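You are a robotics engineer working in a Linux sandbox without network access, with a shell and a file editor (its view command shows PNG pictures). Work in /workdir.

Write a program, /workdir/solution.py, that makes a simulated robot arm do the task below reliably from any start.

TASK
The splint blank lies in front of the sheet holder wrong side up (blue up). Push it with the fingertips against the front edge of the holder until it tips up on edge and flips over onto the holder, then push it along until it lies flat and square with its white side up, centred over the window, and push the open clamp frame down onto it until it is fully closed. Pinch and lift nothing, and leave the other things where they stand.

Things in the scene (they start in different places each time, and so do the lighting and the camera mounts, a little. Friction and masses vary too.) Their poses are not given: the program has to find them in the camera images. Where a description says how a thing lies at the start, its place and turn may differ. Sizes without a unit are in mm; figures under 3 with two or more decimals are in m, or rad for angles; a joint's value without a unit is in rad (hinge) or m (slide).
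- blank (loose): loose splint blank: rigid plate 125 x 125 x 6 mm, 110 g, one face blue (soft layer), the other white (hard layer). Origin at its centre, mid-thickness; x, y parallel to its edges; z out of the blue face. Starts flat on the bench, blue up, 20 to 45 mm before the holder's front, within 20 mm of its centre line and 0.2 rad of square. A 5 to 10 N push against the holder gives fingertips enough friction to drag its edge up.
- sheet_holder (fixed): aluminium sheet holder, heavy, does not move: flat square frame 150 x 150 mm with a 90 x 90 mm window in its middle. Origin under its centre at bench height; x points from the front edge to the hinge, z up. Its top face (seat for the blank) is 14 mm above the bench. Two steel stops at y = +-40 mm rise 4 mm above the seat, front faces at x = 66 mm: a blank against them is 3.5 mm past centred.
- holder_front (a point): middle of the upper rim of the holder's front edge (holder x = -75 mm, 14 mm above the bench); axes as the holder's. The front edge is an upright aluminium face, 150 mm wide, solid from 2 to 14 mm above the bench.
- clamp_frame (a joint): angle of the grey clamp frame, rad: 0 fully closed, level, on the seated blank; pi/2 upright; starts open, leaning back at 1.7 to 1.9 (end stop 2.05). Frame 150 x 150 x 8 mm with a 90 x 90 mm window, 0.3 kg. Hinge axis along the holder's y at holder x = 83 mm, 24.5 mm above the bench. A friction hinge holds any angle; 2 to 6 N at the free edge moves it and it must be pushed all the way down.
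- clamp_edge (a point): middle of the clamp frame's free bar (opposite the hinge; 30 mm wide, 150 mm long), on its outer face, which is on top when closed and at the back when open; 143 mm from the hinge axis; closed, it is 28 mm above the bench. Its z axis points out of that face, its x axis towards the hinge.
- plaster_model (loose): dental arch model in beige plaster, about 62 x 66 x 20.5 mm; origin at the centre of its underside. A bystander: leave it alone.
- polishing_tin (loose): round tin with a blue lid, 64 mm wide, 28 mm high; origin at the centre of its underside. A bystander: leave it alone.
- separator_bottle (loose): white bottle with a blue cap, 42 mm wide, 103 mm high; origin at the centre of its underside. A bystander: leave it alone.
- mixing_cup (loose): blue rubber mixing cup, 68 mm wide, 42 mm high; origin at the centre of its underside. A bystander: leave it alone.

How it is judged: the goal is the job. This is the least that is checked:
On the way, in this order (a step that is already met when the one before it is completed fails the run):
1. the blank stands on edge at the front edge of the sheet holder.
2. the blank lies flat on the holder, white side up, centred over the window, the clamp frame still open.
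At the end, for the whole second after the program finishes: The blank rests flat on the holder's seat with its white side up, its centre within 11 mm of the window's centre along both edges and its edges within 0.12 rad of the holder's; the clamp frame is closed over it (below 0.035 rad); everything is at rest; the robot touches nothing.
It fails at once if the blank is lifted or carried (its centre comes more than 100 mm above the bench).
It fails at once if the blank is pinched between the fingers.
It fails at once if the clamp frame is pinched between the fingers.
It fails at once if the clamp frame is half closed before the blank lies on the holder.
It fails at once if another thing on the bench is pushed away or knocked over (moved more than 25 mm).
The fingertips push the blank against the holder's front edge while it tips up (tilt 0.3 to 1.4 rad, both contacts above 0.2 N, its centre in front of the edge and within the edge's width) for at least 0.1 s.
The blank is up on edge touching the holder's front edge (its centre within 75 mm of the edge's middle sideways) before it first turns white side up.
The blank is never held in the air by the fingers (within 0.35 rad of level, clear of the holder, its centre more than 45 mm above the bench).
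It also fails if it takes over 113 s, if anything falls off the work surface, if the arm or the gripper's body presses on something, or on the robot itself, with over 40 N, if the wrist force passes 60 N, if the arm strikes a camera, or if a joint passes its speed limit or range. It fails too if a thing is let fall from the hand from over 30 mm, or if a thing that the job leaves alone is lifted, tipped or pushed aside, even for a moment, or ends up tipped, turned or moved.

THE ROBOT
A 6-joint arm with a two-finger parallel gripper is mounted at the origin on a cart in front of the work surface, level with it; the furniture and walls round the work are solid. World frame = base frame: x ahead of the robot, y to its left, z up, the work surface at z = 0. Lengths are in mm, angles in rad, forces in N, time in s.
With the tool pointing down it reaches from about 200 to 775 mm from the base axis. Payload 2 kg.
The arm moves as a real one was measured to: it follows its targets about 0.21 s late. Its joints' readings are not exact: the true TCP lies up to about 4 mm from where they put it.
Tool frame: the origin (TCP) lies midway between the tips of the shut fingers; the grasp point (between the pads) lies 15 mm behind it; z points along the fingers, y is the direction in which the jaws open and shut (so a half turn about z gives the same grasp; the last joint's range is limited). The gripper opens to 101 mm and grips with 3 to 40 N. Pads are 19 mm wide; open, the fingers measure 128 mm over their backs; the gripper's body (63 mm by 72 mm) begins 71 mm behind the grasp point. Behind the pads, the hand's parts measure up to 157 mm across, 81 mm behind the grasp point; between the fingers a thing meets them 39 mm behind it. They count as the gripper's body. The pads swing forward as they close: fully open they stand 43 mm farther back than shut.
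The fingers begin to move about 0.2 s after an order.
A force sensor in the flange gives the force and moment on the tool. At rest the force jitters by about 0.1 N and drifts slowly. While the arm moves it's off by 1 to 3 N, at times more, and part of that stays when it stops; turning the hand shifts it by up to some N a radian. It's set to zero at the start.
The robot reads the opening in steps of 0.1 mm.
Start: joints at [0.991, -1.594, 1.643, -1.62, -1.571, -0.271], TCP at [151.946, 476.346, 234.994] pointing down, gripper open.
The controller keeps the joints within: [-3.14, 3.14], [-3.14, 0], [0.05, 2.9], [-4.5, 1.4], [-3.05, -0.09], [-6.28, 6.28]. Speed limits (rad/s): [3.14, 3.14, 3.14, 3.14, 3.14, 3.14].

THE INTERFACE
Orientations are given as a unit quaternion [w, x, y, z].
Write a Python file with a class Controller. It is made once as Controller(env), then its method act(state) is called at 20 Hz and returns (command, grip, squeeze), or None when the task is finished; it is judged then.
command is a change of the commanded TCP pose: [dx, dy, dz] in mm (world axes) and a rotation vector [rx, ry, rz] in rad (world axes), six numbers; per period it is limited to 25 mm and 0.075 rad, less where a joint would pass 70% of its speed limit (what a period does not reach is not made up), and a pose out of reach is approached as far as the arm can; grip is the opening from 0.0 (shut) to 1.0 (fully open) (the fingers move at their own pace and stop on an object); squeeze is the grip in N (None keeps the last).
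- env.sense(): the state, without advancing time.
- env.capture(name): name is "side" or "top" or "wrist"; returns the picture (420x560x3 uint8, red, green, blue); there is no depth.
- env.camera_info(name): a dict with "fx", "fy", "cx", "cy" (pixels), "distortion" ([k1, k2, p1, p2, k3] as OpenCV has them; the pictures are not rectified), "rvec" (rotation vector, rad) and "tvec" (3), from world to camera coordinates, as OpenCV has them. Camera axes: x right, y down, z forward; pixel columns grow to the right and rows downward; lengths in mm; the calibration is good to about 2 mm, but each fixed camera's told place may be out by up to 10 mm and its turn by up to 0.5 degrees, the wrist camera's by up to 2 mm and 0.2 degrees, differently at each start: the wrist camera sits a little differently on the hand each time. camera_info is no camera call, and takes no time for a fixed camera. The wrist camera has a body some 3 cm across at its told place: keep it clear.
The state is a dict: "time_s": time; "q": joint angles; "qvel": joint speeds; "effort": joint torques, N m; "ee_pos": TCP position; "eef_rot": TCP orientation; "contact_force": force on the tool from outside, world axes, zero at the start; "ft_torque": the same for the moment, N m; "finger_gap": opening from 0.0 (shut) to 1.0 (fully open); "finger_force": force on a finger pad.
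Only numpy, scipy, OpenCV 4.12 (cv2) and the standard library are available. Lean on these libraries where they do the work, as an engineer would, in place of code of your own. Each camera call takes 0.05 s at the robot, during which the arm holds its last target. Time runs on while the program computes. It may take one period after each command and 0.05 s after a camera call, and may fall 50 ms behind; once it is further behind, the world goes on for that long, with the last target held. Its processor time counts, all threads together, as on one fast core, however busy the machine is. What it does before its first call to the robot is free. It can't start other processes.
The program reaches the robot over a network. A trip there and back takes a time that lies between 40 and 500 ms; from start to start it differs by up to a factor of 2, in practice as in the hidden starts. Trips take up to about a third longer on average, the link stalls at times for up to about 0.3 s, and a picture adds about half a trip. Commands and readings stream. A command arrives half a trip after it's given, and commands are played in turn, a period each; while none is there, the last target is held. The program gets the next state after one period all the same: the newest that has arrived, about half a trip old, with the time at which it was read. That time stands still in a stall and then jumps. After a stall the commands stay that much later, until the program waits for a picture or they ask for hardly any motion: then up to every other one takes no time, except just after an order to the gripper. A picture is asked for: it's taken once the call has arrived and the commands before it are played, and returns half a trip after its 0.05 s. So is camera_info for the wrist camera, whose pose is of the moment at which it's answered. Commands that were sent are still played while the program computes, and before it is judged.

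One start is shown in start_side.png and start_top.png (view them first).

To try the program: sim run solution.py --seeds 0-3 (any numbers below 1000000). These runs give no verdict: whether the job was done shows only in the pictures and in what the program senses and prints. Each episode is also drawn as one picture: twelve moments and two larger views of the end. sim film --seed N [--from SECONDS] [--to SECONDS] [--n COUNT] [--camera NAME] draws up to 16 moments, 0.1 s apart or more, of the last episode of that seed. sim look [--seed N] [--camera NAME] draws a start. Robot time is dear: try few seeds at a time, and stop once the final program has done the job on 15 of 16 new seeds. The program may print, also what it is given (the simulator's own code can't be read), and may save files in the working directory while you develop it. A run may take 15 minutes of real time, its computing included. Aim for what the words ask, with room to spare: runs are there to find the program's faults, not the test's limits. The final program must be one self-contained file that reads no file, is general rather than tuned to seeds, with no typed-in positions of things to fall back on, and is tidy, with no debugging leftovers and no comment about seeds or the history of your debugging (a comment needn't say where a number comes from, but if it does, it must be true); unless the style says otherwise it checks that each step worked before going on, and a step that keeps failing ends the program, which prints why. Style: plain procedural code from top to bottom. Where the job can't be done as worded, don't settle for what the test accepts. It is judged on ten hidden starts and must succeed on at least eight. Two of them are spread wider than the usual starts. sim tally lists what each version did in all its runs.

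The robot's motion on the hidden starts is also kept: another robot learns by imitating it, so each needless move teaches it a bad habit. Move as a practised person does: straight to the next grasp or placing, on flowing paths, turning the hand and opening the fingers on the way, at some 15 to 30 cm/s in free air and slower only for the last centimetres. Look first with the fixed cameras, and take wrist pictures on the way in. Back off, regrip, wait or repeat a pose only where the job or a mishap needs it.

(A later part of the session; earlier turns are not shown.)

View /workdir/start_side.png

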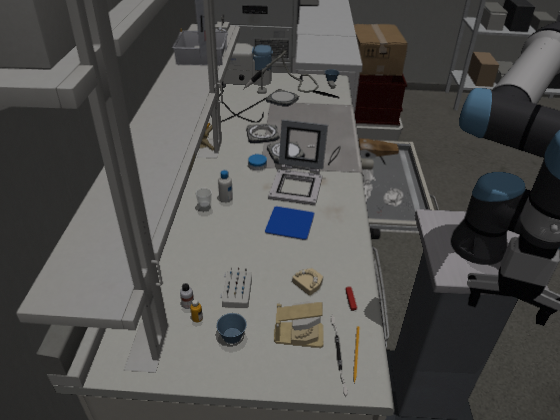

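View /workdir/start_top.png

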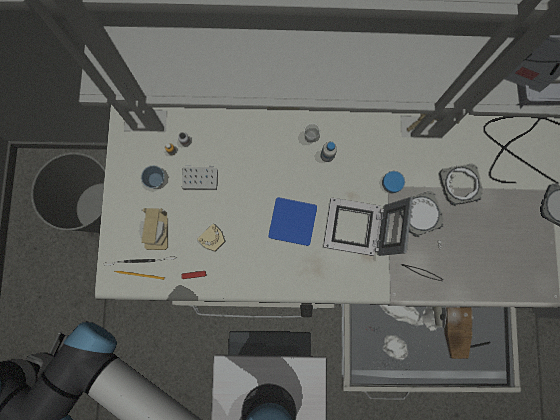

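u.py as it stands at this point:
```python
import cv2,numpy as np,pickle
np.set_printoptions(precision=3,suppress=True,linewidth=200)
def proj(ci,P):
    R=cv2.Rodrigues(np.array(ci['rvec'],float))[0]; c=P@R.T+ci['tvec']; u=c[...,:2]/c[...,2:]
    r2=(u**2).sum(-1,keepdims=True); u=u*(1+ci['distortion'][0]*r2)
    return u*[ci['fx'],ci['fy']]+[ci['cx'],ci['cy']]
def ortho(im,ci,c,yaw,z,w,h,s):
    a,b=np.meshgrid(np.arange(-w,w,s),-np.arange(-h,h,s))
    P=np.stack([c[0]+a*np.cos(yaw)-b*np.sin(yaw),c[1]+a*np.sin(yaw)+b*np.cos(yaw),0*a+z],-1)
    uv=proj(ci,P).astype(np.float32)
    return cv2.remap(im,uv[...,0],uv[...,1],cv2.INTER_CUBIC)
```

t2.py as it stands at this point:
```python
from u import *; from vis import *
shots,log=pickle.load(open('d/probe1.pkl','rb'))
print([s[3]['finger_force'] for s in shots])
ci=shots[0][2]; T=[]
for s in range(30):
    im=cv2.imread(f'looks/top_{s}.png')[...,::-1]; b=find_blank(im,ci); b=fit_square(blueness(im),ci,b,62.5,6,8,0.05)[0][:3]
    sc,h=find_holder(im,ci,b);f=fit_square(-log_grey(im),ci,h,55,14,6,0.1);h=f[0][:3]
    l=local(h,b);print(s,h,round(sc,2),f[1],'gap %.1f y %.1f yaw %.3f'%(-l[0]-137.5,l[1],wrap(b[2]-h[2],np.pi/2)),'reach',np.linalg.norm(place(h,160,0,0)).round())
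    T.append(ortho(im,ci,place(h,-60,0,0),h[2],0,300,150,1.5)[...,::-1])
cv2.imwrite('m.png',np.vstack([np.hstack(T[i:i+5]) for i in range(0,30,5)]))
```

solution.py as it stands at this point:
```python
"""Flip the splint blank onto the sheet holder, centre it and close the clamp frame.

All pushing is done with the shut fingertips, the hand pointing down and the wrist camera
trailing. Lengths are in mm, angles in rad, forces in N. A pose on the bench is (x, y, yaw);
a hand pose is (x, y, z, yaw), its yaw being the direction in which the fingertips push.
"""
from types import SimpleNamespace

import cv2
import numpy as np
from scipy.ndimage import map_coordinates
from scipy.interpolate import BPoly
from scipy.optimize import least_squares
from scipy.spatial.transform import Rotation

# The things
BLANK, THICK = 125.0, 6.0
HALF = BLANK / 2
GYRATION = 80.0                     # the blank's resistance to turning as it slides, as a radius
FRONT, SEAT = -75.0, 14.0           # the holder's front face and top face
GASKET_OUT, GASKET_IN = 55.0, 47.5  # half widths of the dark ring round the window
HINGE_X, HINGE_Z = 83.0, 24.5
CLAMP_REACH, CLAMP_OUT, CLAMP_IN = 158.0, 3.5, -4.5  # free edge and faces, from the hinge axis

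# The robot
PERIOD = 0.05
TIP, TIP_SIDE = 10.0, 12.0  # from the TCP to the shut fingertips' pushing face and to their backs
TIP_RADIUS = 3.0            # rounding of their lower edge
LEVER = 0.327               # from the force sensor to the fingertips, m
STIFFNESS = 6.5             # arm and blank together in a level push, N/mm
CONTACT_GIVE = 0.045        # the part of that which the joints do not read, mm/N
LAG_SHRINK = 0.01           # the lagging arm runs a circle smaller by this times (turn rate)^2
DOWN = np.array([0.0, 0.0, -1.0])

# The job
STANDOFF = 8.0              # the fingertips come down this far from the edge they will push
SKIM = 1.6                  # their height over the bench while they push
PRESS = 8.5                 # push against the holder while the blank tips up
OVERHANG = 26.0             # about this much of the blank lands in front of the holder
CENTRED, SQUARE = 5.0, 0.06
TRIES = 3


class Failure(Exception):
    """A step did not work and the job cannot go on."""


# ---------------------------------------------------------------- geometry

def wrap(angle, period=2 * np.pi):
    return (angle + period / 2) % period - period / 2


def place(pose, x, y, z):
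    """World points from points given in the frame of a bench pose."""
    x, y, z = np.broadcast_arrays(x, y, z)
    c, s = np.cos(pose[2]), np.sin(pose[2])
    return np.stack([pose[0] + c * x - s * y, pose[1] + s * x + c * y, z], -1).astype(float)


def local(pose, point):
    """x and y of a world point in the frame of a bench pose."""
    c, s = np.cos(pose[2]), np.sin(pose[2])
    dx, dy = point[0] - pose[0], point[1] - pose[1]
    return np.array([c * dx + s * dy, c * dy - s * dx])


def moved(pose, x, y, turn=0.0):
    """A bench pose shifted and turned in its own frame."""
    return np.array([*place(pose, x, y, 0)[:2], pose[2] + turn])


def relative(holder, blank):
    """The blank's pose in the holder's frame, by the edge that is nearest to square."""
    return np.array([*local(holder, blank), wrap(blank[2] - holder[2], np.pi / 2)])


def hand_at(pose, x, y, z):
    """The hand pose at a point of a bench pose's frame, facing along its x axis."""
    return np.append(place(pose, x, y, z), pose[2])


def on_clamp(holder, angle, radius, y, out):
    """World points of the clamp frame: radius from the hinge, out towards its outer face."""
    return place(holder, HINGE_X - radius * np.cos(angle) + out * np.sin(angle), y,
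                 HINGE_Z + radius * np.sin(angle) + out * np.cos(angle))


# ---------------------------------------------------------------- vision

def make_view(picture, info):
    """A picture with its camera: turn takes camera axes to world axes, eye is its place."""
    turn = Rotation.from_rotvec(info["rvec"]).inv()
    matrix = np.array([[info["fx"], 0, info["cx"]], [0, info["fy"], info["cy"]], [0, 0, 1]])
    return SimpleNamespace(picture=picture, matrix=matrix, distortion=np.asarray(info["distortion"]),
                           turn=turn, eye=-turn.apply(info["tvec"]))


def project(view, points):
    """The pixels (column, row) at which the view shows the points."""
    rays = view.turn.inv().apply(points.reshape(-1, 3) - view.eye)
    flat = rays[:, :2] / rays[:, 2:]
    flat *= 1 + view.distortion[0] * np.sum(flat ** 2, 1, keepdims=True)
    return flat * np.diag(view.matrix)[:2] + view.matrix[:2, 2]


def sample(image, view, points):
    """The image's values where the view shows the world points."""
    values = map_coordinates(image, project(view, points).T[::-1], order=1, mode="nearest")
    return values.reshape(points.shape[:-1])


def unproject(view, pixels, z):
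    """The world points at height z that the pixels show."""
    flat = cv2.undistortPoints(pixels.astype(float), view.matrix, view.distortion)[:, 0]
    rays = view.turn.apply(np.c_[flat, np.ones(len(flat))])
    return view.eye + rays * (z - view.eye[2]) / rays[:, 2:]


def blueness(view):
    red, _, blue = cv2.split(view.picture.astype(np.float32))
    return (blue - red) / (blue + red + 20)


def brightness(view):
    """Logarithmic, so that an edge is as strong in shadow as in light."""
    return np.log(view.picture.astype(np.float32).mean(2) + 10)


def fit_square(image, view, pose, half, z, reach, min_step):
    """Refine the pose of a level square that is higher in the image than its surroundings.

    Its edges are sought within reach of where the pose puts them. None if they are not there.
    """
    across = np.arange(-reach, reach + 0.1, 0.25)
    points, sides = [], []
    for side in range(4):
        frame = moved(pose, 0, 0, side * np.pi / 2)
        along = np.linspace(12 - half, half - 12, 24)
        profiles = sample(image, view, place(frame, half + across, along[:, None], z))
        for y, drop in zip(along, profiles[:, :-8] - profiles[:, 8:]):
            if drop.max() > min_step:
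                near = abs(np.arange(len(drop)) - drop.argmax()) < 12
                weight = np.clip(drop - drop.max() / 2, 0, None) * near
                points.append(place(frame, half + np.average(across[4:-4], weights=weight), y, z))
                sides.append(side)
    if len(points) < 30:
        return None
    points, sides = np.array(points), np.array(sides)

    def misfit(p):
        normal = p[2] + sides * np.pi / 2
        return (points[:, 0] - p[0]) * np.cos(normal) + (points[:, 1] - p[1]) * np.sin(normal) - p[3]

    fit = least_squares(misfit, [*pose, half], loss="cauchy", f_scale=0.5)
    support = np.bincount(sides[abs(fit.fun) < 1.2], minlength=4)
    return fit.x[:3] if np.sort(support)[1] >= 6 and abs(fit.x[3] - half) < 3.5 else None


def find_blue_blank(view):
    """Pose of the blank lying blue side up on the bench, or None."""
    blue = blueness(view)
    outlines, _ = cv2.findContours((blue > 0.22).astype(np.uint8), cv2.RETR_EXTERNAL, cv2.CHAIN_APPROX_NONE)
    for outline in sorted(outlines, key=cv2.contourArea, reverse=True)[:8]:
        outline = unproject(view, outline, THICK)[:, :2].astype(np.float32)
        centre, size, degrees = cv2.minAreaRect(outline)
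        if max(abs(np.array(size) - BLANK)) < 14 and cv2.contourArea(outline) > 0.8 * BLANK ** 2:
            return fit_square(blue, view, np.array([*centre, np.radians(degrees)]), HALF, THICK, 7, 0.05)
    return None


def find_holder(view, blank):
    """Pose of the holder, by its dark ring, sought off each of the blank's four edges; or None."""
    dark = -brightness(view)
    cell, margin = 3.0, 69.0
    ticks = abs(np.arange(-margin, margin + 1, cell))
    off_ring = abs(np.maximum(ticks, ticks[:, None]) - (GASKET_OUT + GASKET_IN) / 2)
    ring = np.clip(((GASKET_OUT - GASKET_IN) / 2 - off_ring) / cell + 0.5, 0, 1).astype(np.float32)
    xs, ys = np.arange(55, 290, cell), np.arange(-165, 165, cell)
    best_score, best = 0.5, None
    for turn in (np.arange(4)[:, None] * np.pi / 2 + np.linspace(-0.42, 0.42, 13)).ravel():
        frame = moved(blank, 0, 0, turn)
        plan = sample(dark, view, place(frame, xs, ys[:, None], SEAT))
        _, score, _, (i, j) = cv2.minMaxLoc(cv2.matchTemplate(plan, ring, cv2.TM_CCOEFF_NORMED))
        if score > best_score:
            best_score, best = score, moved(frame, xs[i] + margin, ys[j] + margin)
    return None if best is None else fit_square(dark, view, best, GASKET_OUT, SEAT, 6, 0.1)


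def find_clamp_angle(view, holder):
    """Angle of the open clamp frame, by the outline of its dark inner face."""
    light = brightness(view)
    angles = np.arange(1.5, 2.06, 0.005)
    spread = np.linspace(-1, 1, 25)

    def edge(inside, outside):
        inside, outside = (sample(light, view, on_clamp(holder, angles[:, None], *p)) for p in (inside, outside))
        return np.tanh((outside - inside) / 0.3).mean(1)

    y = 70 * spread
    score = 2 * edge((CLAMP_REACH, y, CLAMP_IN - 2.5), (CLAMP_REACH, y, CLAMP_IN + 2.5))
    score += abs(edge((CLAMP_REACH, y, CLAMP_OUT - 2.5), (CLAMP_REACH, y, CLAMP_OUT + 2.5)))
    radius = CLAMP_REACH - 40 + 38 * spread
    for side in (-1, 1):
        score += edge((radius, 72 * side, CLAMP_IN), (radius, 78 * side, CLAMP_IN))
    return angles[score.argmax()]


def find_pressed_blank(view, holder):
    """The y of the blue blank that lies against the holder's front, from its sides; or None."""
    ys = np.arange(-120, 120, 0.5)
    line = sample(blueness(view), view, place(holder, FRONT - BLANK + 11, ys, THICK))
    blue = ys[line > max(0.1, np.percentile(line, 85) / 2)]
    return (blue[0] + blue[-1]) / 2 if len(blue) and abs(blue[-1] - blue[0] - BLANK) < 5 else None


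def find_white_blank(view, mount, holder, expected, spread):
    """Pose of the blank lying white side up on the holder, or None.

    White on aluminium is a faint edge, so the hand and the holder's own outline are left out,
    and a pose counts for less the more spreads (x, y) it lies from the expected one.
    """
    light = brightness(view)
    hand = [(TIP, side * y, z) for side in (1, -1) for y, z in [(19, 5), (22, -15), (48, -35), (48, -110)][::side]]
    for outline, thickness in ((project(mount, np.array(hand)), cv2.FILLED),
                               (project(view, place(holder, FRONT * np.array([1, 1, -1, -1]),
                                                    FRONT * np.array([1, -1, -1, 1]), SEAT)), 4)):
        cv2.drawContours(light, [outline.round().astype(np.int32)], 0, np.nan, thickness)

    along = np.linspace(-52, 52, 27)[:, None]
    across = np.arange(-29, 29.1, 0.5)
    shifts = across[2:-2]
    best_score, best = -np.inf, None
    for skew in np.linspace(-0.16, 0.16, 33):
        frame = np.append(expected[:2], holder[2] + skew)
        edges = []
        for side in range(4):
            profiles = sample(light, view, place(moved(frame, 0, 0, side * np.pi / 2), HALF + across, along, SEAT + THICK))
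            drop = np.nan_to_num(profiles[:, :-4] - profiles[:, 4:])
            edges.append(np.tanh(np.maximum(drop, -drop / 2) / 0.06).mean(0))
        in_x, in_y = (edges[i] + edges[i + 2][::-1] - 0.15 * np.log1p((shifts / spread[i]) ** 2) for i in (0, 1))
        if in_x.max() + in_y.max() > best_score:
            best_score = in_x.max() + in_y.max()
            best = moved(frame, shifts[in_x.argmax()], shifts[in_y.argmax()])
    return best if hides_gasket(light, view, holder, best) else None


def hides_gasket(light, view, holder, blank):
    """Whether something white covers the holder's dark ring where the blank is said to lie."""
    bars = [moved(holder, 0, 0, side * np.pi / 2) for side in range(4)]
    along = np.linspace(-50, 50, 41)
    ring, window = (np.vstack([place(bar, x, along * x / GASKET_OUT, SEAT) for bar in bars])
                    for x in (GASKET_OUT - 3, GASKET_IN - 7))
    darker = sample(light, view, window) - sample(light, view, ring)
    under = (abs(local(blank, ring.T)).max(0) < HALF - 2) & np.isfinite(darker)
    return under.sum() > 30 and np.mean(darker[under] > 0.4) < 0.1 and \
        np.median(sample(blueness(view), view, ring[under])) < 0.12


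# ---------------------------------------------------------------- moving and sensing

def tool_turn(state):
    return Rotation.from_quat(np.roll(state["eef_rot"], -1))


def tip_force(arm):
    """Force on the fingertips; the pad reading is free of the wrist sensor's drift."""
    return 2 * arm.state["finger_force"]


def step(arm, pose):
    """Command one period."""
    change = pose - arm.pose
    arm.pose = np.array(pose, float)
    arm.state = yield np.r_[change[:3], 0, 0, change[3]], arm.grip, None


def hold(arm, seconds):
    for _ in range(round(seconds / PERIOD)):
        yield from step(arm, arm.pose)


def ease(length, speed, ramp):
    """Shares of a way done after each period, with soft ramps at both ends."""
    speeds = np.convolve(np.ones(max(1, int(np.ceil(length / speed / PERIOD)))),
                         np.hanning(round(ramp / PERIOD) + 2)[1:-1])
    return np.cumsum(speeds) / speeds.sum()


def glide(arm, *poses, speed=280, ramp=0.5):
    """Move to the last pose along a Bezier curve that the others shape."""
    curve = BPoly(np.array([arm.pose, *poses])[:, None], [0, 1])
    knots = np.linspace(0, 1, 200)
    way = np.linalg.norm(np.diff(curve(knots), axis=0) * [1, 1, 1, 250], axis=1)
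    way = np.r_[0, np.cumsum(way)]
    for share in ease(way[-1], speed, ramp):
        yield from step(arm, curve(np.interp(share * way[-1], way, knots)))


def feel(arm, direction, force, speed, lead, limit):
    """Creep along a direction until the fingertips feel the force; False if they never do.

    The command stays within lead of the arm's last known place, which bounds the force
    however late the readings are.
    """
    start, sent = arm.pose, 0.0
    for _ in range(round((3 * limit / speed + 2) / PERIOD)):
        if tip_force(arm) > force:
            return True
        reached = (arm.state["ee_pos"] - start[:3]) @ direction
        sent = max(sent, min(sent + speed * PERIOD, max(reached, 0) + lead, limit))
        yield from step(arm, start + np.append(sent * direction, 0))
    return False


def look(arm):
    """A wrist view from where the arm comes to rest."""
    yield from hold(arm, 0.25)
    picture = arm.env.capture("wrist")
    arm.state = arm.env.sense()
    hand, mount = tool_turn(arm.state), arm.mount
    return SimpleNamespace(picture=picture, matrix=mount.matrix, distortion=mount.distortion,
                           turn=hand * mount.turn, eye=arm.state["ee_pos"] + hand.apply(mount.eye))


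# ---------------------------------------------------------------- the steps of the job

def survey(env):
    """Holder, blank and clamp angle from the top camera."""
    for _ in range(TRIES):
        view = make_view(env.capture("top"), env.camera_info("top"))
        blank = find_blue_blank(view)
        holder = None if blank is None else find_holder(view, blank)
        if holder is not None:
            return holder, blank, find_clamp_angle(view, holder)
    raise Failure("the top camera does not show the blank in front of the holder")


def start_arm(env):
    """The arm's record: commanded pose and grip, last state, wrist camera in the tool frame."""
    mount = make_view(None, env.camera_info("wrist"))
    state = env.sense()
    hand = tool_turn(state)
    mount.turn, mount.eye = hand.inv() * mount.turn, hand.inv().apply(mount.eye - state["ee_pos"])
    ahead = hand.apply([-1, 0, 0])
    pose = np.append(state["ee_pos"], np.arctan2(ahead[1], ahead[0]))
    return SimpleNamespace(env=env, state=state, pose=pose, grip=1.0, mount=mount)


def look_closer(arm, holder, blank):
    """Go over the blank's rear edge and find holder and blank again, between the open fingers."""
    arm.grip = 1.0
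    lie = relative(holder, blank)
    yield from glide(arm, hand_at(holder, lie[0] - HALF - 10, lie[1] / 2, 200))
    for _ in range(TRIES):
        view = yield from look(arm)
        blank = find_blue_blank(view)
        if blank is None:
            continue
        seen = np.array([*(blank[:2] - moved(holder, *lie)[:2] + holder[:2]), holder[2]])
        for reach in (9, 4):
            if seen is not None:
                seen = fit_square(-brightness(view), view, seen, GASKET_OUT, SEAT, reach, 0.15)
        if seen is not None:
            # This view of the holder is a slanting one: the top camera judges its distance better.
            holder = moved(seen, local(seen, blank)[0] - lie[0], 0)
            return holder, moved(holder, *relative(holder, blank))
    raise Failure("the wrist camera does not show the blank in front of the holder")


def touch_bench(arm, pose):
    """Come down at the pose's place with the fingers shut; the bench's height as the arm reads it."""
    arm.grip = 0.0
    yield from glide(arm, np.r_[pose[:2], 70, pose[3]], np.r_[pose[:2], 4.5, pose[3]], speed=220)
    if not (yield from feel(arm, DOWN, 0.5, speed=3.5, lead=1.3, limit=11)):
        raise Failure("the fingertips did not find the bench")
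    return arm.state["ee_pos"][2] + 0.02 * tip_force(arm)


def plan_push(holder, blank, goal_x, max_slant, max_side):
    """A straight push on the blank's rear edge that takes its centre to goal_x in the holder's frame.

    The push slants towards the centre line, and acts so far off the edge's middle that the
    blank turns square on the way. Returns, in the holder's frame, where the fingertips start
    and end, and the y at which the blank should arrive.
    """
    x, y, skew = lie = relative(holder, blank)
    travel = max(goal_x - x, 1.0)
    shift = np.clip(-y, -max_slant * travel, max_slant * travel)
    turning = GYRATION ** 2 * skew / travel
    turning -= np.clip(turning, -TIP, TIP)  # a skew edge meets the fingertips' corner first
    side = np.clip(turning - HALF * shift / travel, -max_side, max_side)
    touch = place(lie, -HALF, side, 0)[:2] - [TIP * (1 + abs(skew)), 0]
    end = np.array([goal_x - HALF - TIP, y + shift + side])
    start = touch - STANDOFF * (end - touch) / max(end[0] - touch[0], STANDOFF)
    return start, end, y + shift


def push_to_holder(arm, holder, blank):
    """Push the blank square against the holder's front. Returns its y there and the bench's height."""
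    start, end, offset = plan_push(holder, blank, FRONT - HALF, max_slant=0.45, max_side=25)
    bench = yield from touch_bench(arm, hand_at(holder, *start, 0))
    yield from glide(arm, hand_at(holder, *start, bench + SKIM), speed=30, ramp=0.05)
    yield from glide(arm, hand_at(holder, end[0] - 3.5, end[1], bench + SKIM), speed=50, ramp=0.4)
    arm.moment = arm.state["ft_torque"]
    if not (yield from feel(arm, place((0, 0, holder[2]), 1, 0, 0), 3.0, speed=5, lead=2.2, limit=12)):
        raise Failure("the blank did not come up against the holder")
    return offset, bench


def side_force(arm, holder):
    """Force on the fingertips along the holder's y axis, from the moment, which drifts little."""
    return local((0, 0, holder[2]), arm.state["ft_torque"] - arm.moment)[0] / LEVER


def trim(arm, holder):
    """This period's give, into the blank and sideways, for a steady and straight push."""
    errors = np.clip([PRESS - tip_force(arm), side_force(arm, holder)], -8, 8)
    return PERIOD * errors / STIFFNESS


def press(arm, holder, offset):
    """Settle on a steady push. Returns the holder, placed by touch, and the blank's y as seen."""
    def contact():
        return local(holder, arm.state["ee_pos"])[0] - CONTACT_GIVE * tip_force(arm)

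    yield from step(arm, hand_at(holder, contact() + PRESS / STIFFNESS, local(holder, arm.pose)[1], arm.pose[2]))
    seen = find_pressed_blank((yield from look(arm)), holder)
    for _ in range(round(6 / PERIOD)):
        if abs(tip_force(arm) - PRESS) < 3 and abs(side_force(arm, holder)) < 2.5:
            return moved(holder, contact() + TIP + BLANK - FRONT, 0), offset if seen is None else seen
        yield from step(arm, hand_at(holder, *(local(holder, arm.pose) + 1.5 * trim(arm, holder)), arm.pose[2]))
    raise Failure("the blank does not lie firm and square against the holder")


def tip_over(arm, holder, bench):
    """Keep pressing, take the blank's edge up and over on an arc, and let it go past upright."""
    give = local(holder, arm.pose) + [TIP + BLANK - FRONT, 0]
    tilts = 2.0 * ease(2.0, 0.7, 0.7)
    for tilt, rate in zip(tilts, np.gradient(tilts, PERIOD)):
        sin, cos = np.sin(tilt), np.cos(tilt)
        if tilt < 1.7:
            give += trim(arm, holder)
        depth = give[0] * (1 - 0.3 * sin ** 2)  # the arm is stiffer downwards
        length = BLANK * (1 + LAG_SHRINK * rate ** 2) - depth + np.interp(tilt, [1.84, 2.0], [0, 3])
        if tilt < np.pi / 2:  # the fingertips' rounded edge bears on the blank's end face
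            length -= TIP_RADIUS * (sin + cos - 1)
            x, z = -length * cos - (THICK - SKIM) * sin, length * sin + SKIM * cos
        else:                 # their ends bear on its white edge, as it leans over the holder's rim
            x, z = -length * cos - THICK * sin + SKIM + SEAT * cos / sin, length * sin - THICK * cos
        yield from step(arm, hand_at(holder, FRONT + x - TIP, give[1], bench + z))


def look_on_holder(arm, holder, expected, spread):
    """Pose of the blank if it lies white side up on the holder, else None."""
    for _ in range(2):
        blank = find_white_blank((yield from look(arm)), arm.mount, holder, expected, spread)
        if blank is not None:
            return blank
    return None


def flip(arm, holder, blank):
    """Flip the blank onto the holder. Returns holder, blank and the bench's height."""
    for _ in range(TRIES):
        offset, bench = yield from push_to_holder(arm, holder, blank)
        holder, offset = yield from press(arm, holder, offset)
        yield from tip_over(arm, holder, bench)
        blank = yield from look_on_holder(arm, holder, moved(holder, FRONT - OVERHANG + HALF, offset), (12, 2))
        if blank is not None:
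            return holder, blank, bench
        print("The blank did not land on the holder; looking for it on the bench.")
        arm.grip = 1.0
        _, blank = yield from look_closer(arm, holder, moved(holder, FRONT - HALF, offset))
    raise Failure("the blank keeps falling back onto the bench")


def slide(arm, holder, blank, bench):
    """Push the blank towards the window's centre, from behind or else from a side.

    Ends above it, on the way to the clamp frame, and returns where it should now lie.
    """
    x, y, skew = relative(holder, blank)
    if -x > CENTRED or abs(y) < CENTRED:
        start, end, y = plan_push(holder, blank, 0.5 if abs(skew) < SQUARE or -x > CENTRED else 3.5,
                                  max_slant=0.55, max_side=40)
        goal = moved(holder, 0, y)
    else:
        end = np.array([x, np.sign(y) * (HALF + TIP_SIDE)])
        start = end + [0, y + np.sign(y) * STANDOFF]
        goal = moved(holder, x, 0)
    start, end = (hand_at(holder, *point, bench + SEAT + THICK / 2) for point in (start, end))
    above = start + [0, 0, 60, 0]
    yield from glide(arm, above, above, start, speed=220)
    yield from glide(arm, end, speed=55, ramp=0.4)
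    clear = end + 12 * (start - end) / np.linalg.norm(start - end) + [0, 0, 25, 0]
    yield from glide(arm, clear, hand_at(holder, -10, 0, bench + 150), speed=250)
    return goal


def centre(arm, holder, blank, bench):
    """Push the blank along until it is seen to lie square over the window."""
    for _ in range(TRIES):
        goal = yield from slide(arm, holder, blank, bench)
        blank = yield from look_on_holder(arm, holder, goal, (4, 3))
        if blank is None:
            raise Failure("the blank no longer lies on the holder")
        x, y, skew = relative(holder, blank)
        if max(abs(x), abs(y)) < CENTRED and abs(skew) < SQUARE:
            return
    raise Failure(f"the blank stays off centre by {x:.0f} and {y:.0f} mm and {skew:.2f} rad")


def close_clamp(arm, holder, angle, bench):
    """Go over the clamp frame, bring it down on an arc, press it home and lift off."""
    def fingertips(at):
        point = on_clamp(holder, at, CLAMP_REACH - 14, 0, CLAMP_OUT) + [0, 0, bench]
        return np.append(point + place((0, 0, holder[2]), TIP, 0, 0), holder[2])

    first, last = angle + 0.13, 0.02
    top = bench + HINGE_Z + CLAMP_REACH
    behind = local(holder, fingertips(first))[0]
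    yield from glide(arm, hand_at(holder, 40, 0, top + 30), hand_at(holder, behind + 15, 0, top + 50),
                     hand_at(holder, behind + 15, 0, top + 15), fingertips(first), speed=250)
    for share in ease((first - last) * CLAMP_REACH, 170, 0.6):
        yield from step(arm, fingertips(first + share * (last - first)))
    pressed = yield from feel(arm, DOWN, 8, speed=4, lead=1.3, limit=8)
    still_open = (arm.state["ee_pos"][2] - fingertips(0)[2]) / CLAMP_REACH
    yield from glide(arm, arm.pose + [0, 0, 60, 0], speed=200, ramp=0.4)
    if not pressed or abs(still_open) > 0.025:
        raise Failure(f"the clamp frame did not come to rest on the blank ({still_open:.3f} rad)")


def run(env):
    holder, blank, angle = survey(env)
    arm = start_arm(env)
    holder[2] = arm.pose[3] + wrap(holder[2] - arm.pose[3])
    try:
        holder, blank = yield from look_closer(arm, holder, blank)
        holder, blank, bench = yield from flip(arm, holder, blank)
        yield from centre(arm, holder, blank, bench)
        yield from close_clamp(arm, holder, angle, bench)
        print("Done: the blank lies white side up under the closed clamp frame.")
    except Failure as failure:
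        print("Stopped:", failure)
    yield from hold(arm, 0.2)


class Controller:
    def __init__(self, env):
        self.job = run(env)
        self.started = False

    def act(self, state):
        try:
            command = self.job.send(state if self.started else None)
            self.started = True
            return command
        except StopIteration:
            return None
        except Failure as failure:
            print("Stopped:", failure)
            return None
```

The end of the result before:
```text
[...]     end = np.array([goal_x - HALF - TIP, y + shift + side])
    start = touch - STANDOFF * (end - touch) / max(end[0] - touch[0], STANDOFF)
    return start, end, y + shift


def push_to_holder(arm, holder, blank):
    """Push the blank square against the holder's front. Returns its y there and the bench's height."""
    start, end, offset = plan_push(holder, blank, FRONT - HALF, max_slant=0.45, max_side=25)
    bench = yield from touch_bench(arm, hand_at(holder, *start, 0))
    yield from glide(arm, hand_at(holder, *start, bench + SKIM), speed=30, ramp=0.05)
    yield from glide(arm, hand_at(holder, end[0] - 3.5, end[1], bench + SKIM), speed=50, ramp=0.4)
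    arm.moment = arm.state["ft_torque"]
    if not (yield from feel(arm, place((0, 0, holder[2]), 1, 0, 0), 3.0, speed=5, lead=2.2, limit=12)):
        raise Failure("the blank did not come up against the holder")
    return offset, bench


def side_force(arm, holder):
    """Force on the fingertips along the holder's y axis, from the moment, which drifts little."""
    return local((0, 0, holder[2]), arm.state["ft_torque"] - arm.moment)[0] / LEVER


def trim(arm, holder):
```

```bash
cd /workdir; python3 - <<'E'
s=open('solution.py').read()
def cut(a,b,new):
    global s
    i=s.index(a); j=s.index(b,i) if b else len(s); s=s[:i]+new+s[j:]
def rep(a,b):
    global s
    assert a in s,a; s=s.replace(a,b)
rep("TIP, TIP_SIDE = 10.0, 12.0  # from the TCP to the shut fingertips' pushing face and to their backs","TIP = 11.5                  # the shut fingertips are about square: half their width")
rep("PRESS = 8.5 ","PRESS = 9.5 ")
rep("CENTRED, SQUARE = 5.0, 0.06","CENTRED, SQUARE = 6.0, 0.06  # near enough to the window's centre and to its edges' direction\nOVERLOAD = 45.0             # wrist force at which the job is given up")
rep("OVERHANG = 26.0","OVERHANG = 28.0")
cut("def hides_gasket","# ------",'''def hides_gasket(light, view, holder, blank):
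    """Whether something white covers the holder's dark ring where the blank is said to lie."""
    bars = [moved(holder, 0, 0, side * np.pi / 2) for side in range(4)]
    along = np.linspace(-0.9, 0.9, 41)
    inside, ring, outside = (np.vstack([place(bar, x, along * x, SEAT) for bar in bars])
                             for x in (GASKET_IN - 7, GASKET_OUT - 2.5, GASKET_OUT + 4))
    darker = np.minimum(sample(light, view, inside), sample(light, view, outside)) - sample(light, view, ring)
    under = (abs(local(blank, ring.T)).max(0) < HALF - 2) & np.isfinite(darker)
    if under.sum() < 30:
        return False
    return np.mean(darker[under] > 0.3) < 0.15 and np.median(sample(blueness(view), view, ring[under])) < 0.2


''')
rep('''    """Command one period."""
''','''    """Command one period."""
    if np.linalg.norm(arm.state["contact_force"]) > arm.force_limit:
        raise Failure("the hand has run into something")
''')
rep("return SimpleNamespace(env=env, state=state, pose=pose, grip=1.0, mount=mount)","""return SimpleNamespace(env=env, state=state, pose=pose, grip=1.0, mount=mount,
                           idle_moment=state["ft_torque"], force_limit=OVERLOAD)""")
rep('''    arm.moment = arm.state["ft_torque"]\n''','')
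rep("arm.moment","arm.idle_moment")
rep("np.r_[pose[:2], 4.5, pose[3]]","np.r_[pose[:2], 5.5, pose[3]]")
rep("lead=1.3, limit=11","lead=1.3, limit=12")
rep("end[0] - 3.5","end[0] - 4")
rep("ease(2.0, 0.7, 0.7)","ease(2.0, 0.6, 0.6)")
cut("def slide(","def centre",'''def slide(arm, holder, blank, bench):
    """Push the blank towards the window's centre, from behind or else from a side.

    Ends above it, on the way to the clamp frame, and returns where it should now lie.
    """
    x, y, _ = relative(holder, blank)
    frame, goal_x = holder, 0.5
    if -x < CENTRED <= abs(y):
        frame = moved(holder, 0, 0, -np.sign(y) * np.pi / 2)
    elif -x < CENTRED:
        goal_x = STOPS  # only its turn is wrong: square it against the stops
    start, end, offset = plan_push(frame, blank, goal_x, max_slant=0.55, max_side=40)
    start, end = (hand_at(frame, *point, bench + SEAT + THICK / 2) for point in (start, end))
    above = start + [0, 0, 60, 0]
    yield from glide(arm, above, above, start, speed=220)
    yield from glide(arm, end, speed=55, ramp=0.4)
    clear = end + 12 * (start - end) / np.linalg.norm(start - end) + [0, 0, 25, 0]
    yield from glide(arm, clear, hand_at(holder, -10, 0, bench + 150), speed=250)
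    return moved(frame, goal_x, offset, holder[2] - frame[2])


''')
rep("HINGE_X, HINGE_Z =","STOPS = 3.5                         # x of the centre of a blank that lies against the stops\nHINGE_X, HINGE_Z =")
rep('''        print("Stopped:", failure)
    yield from hold''','''        print("Stopped:", failure)
        arm.force_limit = np.inf
        yield from glide(arm, arm.pose + [0, 0, 30, 0], speed=100, ramp=0.2)
    yield from hold''')
open('solution.py','w').write(s)
E
for s in $(seq 30 119); do f=$(sim look --seed $s --camera top | awk '{print $2}'); mv $f looks/top_$s.png; done
cat > t4.py <<'E'
from u import *; import solution as S
shots,log=pickle.load(open('d/probe1.pkl','rb'))
ci=shots[0][2]; R=[]
for s in range(120):
    im=cv2.imread(f'looks/top_{s}.png')[...,::-1]; v=S.make_view(im,ci); b=S.find_blue_blank(v); h=None if b is None else S.find_holder(v,b)
    if h is None: print(s,'FAIL',b); continue
    st,en,off=S.plan_push(h,b,-137.5,.45,25); lie=S.relative(h,b)
    f=im.astype(np.float32); bench=np.median(f[240:290,230:380].reshape(-1,3),0); c=np.log(f+10)-np.log(bench+10)
    m=cv2.morphologyEx(((c[...,0]-c[...,2])>0.25).astype(np.uint8),cv2.MORPH_OPEN,np.ones((3,3))); px=np.argwhere(m)[:,::-1]
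    L=S.local(h,S.unproject(v,px[:,None],10).T).T; d=np.linalg.norm(np.maximum(abs(L-st)-11.5,0),axis=1).min()
    R.append((d,s,lie,S.find_clamp_angle(v,h),ortho(im,ci,S.place(h,-150,0,0),h[2],0,250,150,1.5)[...,::-1].copy(),st,off))
R.sort(key=lambda r:r[0])
for r in R[:10]:
    print(round(r[0]),r[1],r[2]); cv2.circle(r[4],(int((r[5][0]+400)/1.5),int((150-r[5][1])/1.5)),8,(0,0,255))
print('clamp',np.sort([r[3] for r in R]).round(2)); print('offset at wall',np.sort([r[6] for r in R]).round(0)); print('gap',np.percentile([-r[2][0]-137.5 for r in R],[0,10,50,90,100]))
cv2.imwrite('m.png',np.vstack([np.hstack([r[4] for r in R[i:i+5]]) for i in (0,5)]))
# shelf corner
def ray(c,p):
    v=S.make_view(None,c); a=S.unproject(v,np.array([[p]]),0)[0]; return v.eye,(a-v.eye)/np.linalg.norm(a-v.eye)
(a,u),(b,w)=ray(shots[0][2],(72,103)),ray(shots[1][2],(137,322))
t=np.linalg.lstsq(np.c_[u,-w],b-a,rcond=None)[0];print('shelf corner',a+t[0]*u,b+t[1]*w)
E
python3 t4.py
```

View /workdir/m.png

```text
79 FAIL None
55 73 [-172.896  -17.995   -0.134]
68 109 [-165.969  -12.026   -0.002]
76 59 [-173.163  -14.223    0.192]
79 105 [-168.687  -12.106    0.031]
84 64 [-157.88   -16.336    0.046]
85 98 [-175.812   -6.004   -0.182]
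90 70 [-160.562   -1.338   -0.199]
90 93 [-160.947  -17.348   -0.026]
96 41 [-158.42    -6.534    0.043]
98 53 [-176.142    9.326    0.059]
clamp [1.66 1.66 1.67 1.67 1.68 1.68 1.68 1.68 1.68 1.69 1.69 1.69 1.7  1.7  1.7  1.7  1.7  1.7  1.7  1.71 1.71 1.71 1.71 1.71 1.71 1.71 1.71 1.72 1.72 1.72 1.72 1.72 1.72 1.72 1.72 1.72 1.73 1.73 1.73
 1.73 1.73 1.73 1.73 1.73 1.73 1.73 1.74 1.74 1.74 1.74 1.75 1.75 1.75 1.75 1.76 1.76 1.76 1.76 1.76 1.76 1.76 1.76 1.76 1.77 1.77 1.77 1.77 1.77 1.77 1.78 1.78 1.78 1.78 1.78 1.78 1.79 1.79 1.79
 1.79 1.79 1.79 1.8  1.8  1.8  1.8  1.8  1.8  1.8  1.8  1.8  1.8  1.8  1.8  1.81 1.81 1.81 1.81 1.81 1.82 1.82 1.82 1.83 1.84 1.84 1.84 1.85 1.85 1.85 1.85 1.85 1.85 1.86 1.86 1.86 1.86 1.86 1.87
 1.88 1.88]
offset at wall [-8. -8. -7. -7. -7. -7. -7. -7. -7. -7. -7. -7. -5. -4. -3. -2. -2. -2. -2. -2. -2. -2. -1. -0. -0.  0.  0.  0.  0.  0.  0.  0.  0.  0.  0.  0.  0.  0.  0.  0.  0.  0.  0.  0.  0.  0.  0.  0.  0.
  0.  0.  0.  0.  0.  0.  0.  0.  0.  0.  0.  0.  0.  0.  0.  0.  0.  0.  0.  0.  0.  0.  0.  0.  0.  0.  0.  0.  0.  0.  0.  0.  0.  0.  0.  0.  0.  0.  0.  0.  0.  0.  0.  0.  0.  0.  0.  0.  0.
  0.  1.  2.  2.  3.  3.  4.  4.  4.  4.  5.  5.  6.  6.  6.  7.  7.  7.  7.  7.  7.]
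gap [15.761 19.775 28.44  38.649 41.972]
shelf corner [789.83  502.608 268.711] [779.836 502.851 264.601]
```

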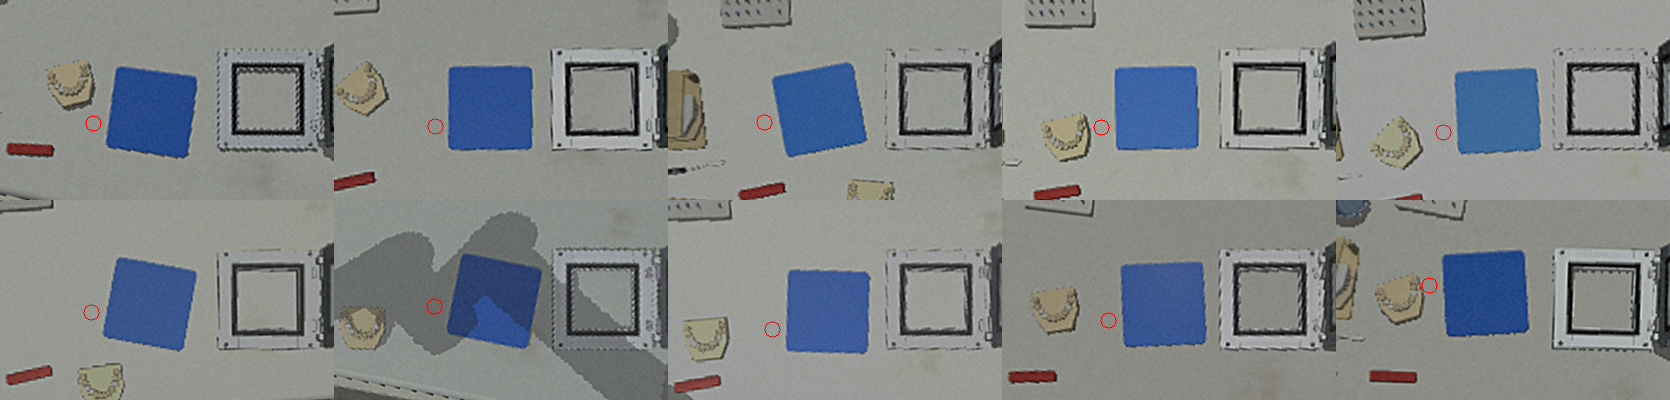

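```bash
cd /workdir; for s in $(seq 120 239); do f=$(sim look --seed $s --camera top | awk '{print $2}'); mv $f looks/top_$s.png; done
cat > t4.py <<'E'
from u import *; import solution as S
shots,log=pickle.load(open('d/probe1.pkl','rb'))
ci=shots[0][2]; R=[]; bad=[]
for s in range(240):
    im=cv2.imread(f'looks/top_{s}.png')[...,::-1]; v=S.make_view(im,ci); b=S.find_blue_blank(v); h=None if b is None else S.find_holder(v,b)
    if h is None: print(s,'FAIL',b); bad.append(cv2.resize(im[130:300,170:420,::-1],(500,340))); continue
    st,en,off=S.plan_push(h,b,-137.5,.45,25); lie=S.relative(h,b)
    f=cv2.GaussianBlur(im.astype(np.float32),(0,0),.6); bench=np.median(f[240:290,230:380].reshape(-1,3),0); c=np.log(f+10)-np.log(bench+10)
    m=cv2.morphologyEx(((c[...,0]-c[...,2])>0.13).astype(np.uint8),cv2.MORPH_OPEN,np.ones((5,5))); px=np.argwhere(m)[:,::-1]
    W=S.unproject(v,px[:,None],10).T
    L=S.local(h,W).T; d=np.linalg.norm(np.maximum(abs(L-st)-11.5,0),axis=1).min(); db=np.linalg.norm(np.maximum(abs(S.local(b,W).T)-62.5,0),axis=1).min()
    R.append((d,s,lie,db,ortho(im,ci,S.place(h,-230,0,0),h[2],0,150,120,0.8)[...,::-1].copy(),st,off))
R.sort(key=lambda r:r[0])
for r in R[:15]:
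    print(round(r[0]),r[1],r[2],round(r[3])); c=np.array([r[5][0]+380,120-r[5][1]]); cv2.rectangle(r[4],((c-11.5)/.8).astype(int),((c+11.5)/.8).astype(int),(0,0,255))
print(np.sort([r[3] for r in R])[:40].round())
cv2.imwrite('m.png',np.vstack([np.hstack([r[4] for r in R[i:i+5]]) for i in (0,5,10)]))
cv2.imwrite('m2.png',np.hstack(bad))
E
python3 t4.py
```

View /workdir/m.png

View /workdir/m2.png

```text
79 FAIL None
0 141 [-166.794    4.216   -0.086] 0
4 142 [-161.543   16.141   -0.099] 37
4 53 [-176.142    9.326    0.059] 31
8 135 [-171.204  -11.845   -0.001] 36
12 25 [-177.862  -11.807    0.112] 45
12 105 [-168.687  -12.106    0.031] 43
13 99 [-162.674    3.398    0.017] 38
18 160 [-162.848   -6.131   -0.192] 45
19 20 [-169.542  -16.504    0.195] 37
20 61 [-169.498   19.712    0.18 ] 47
20 73 [-172.896  -17.995   -0.134] 31
21 165 [-157.284  -14.736    0.192] 43
23 60 [-159.571    1.561    0.199] 47
24 64 [-157.88   -16.336    0.046] 55
26 1 [-173.863   -3.079   -0.039] 50
[ 0. 27. 27. 30. 30. 31. 31. 31. 32. 36. 36. 36. 37. 37. 37. 38. 38. 39. 40. 42. 42. 42. 43. 43. 43. 44. 44. 44. 45. 45. 46. 46. 47. 47. 47. 48. 48. 50. 50. 51.]
```

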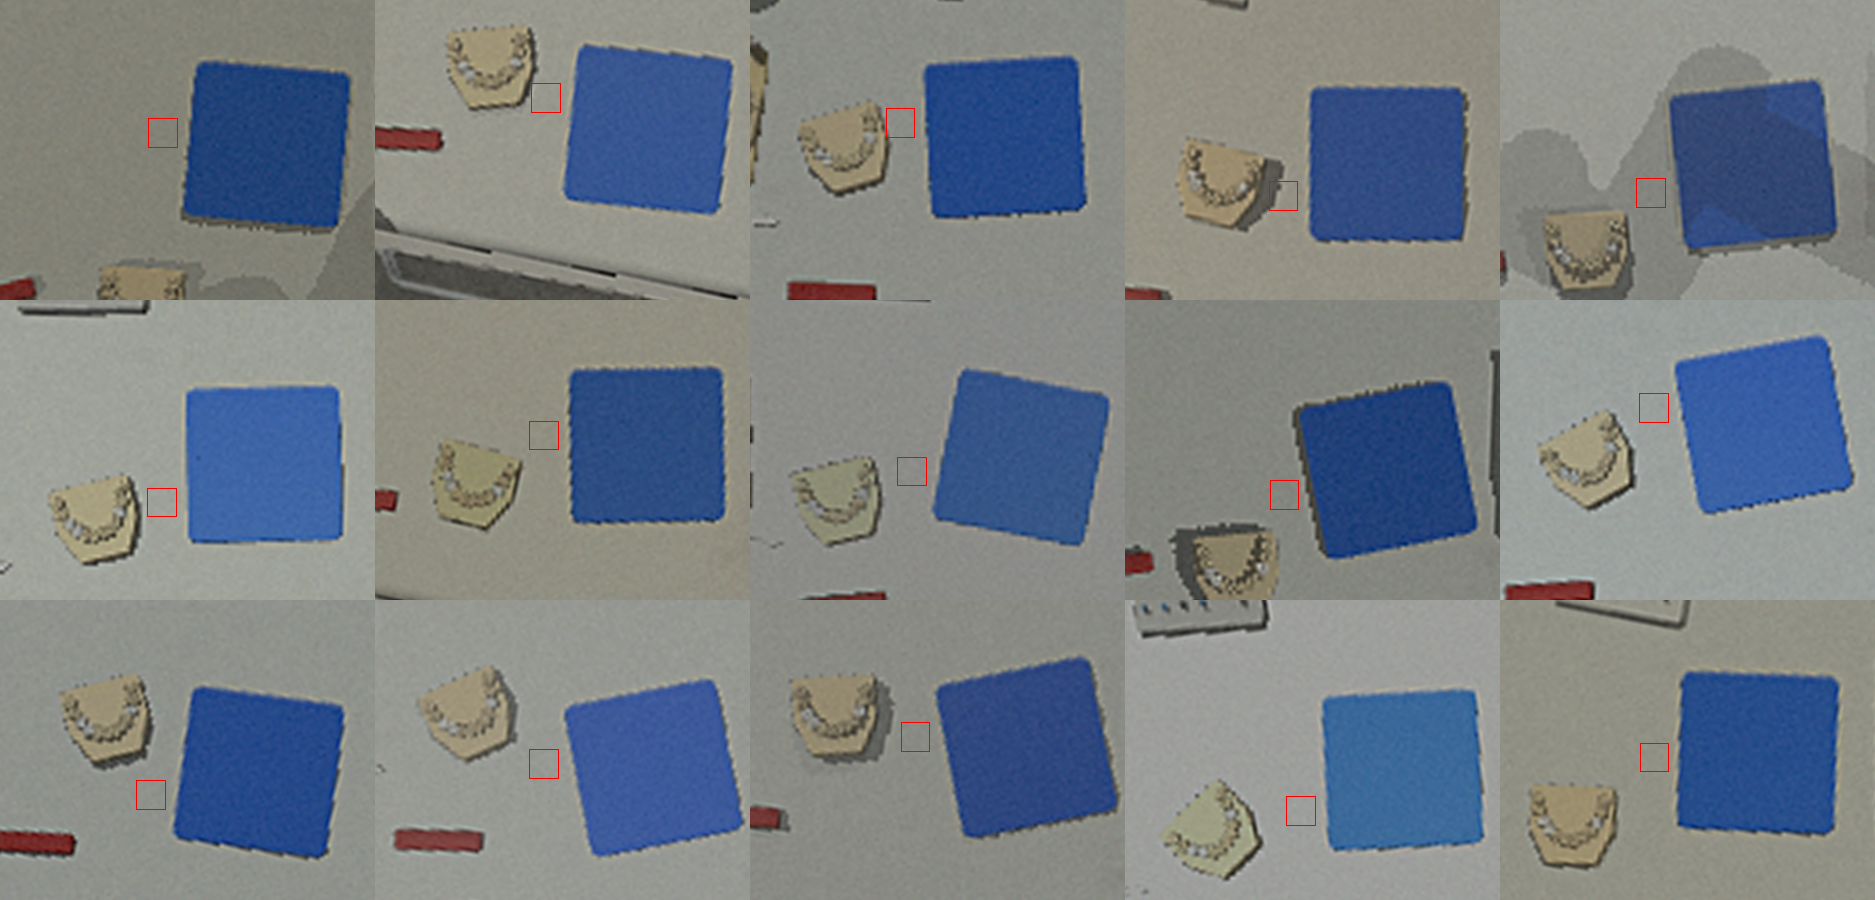

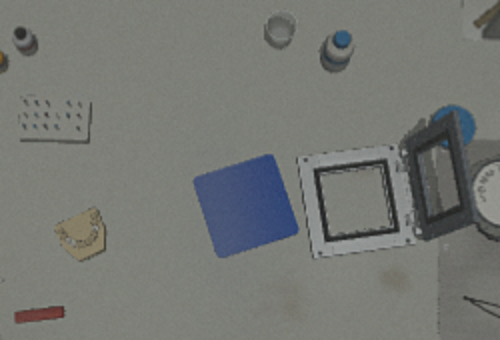

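```bash
cd /workdir; cat > t5.py <<'E'
from u import *; import solution as S, glob
T=[]
def row(v,b,h):
    w=cv2.GaussianBlur(-S.blueness(v),(0,0),1.0); lie=S.relative(h,b)
    g=S.sample(w,v,S.place(h,lie[0]+np.arange(-190,70,1.),lie[1]+np.arange(-130,130,1.)[:,None],10)); g=g-np.median(g[:,:120])
    return np.dstack([np.clip(g*1000+60,0,255),(g>.06)*255,(g>.09)*255]).astype(np.uint8)
for f in sorted(glob.glob('d/run*')):
    log,views=pickle.load(open(f,'rb')); v=[x for x in views if x[0]=='wrist'][0][1]; b=S.find_blue_blank(v); h=[x for x in views if x[0]=='white'][0][2]
    T.append(row(v,b,h))
    print([(round(l[2]['ee_pos'][2]),round(l[2]['finger_gap'],2)) for l in log if 'touch_bench' in l[0]][16:34:2])
ci=pickle.load(open('d/probe1.pkl','rb'))[0][0][2]
for s in (141,142,53,135,25,105,99,160,20,61,73,165,60,64,1,70,93):
    v=S.make_view(cv2.imread(f'looks/top_{s}.png')[...,::-1],ci); b=S.find_blue_blank(v); T.append(row(v,b,S.find_holder(v,b)))
cv2.imwrite('m.png',np.vstack([np.hstack(T[i:i+7]) for i in (0,7,14)]))
E
python3 t5.py
```

View /workdir/m.png

```text
[(145, 0.36), (125, 0.24), (104, 0.11), (86, 0.01), (67, -0.0), (44, -0.0), (27, -0.0), (16, -0.0), (10, -0.0)]
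[(139, 0.36), (118, 0.24), (102, 0.14), (77, 0.01), (59, 0.0), (35, -0.0), (20, -0.0), (12, -0.0), (7, -0.0)]
[(147, 0.4), (134, 0.31), (134, 0.31), (134, 0.31), (80, 0.0), (75, -0.0), (66, -0.0), (53, -0.0), (36, -0.0)]
[(144, 0.39), (127, 0.28), (103, 0.13), (79, 0.01), (58, -0.0), (39, -0.0), (23, -0.0), (13, -0.0), (8, -0.0)]
```

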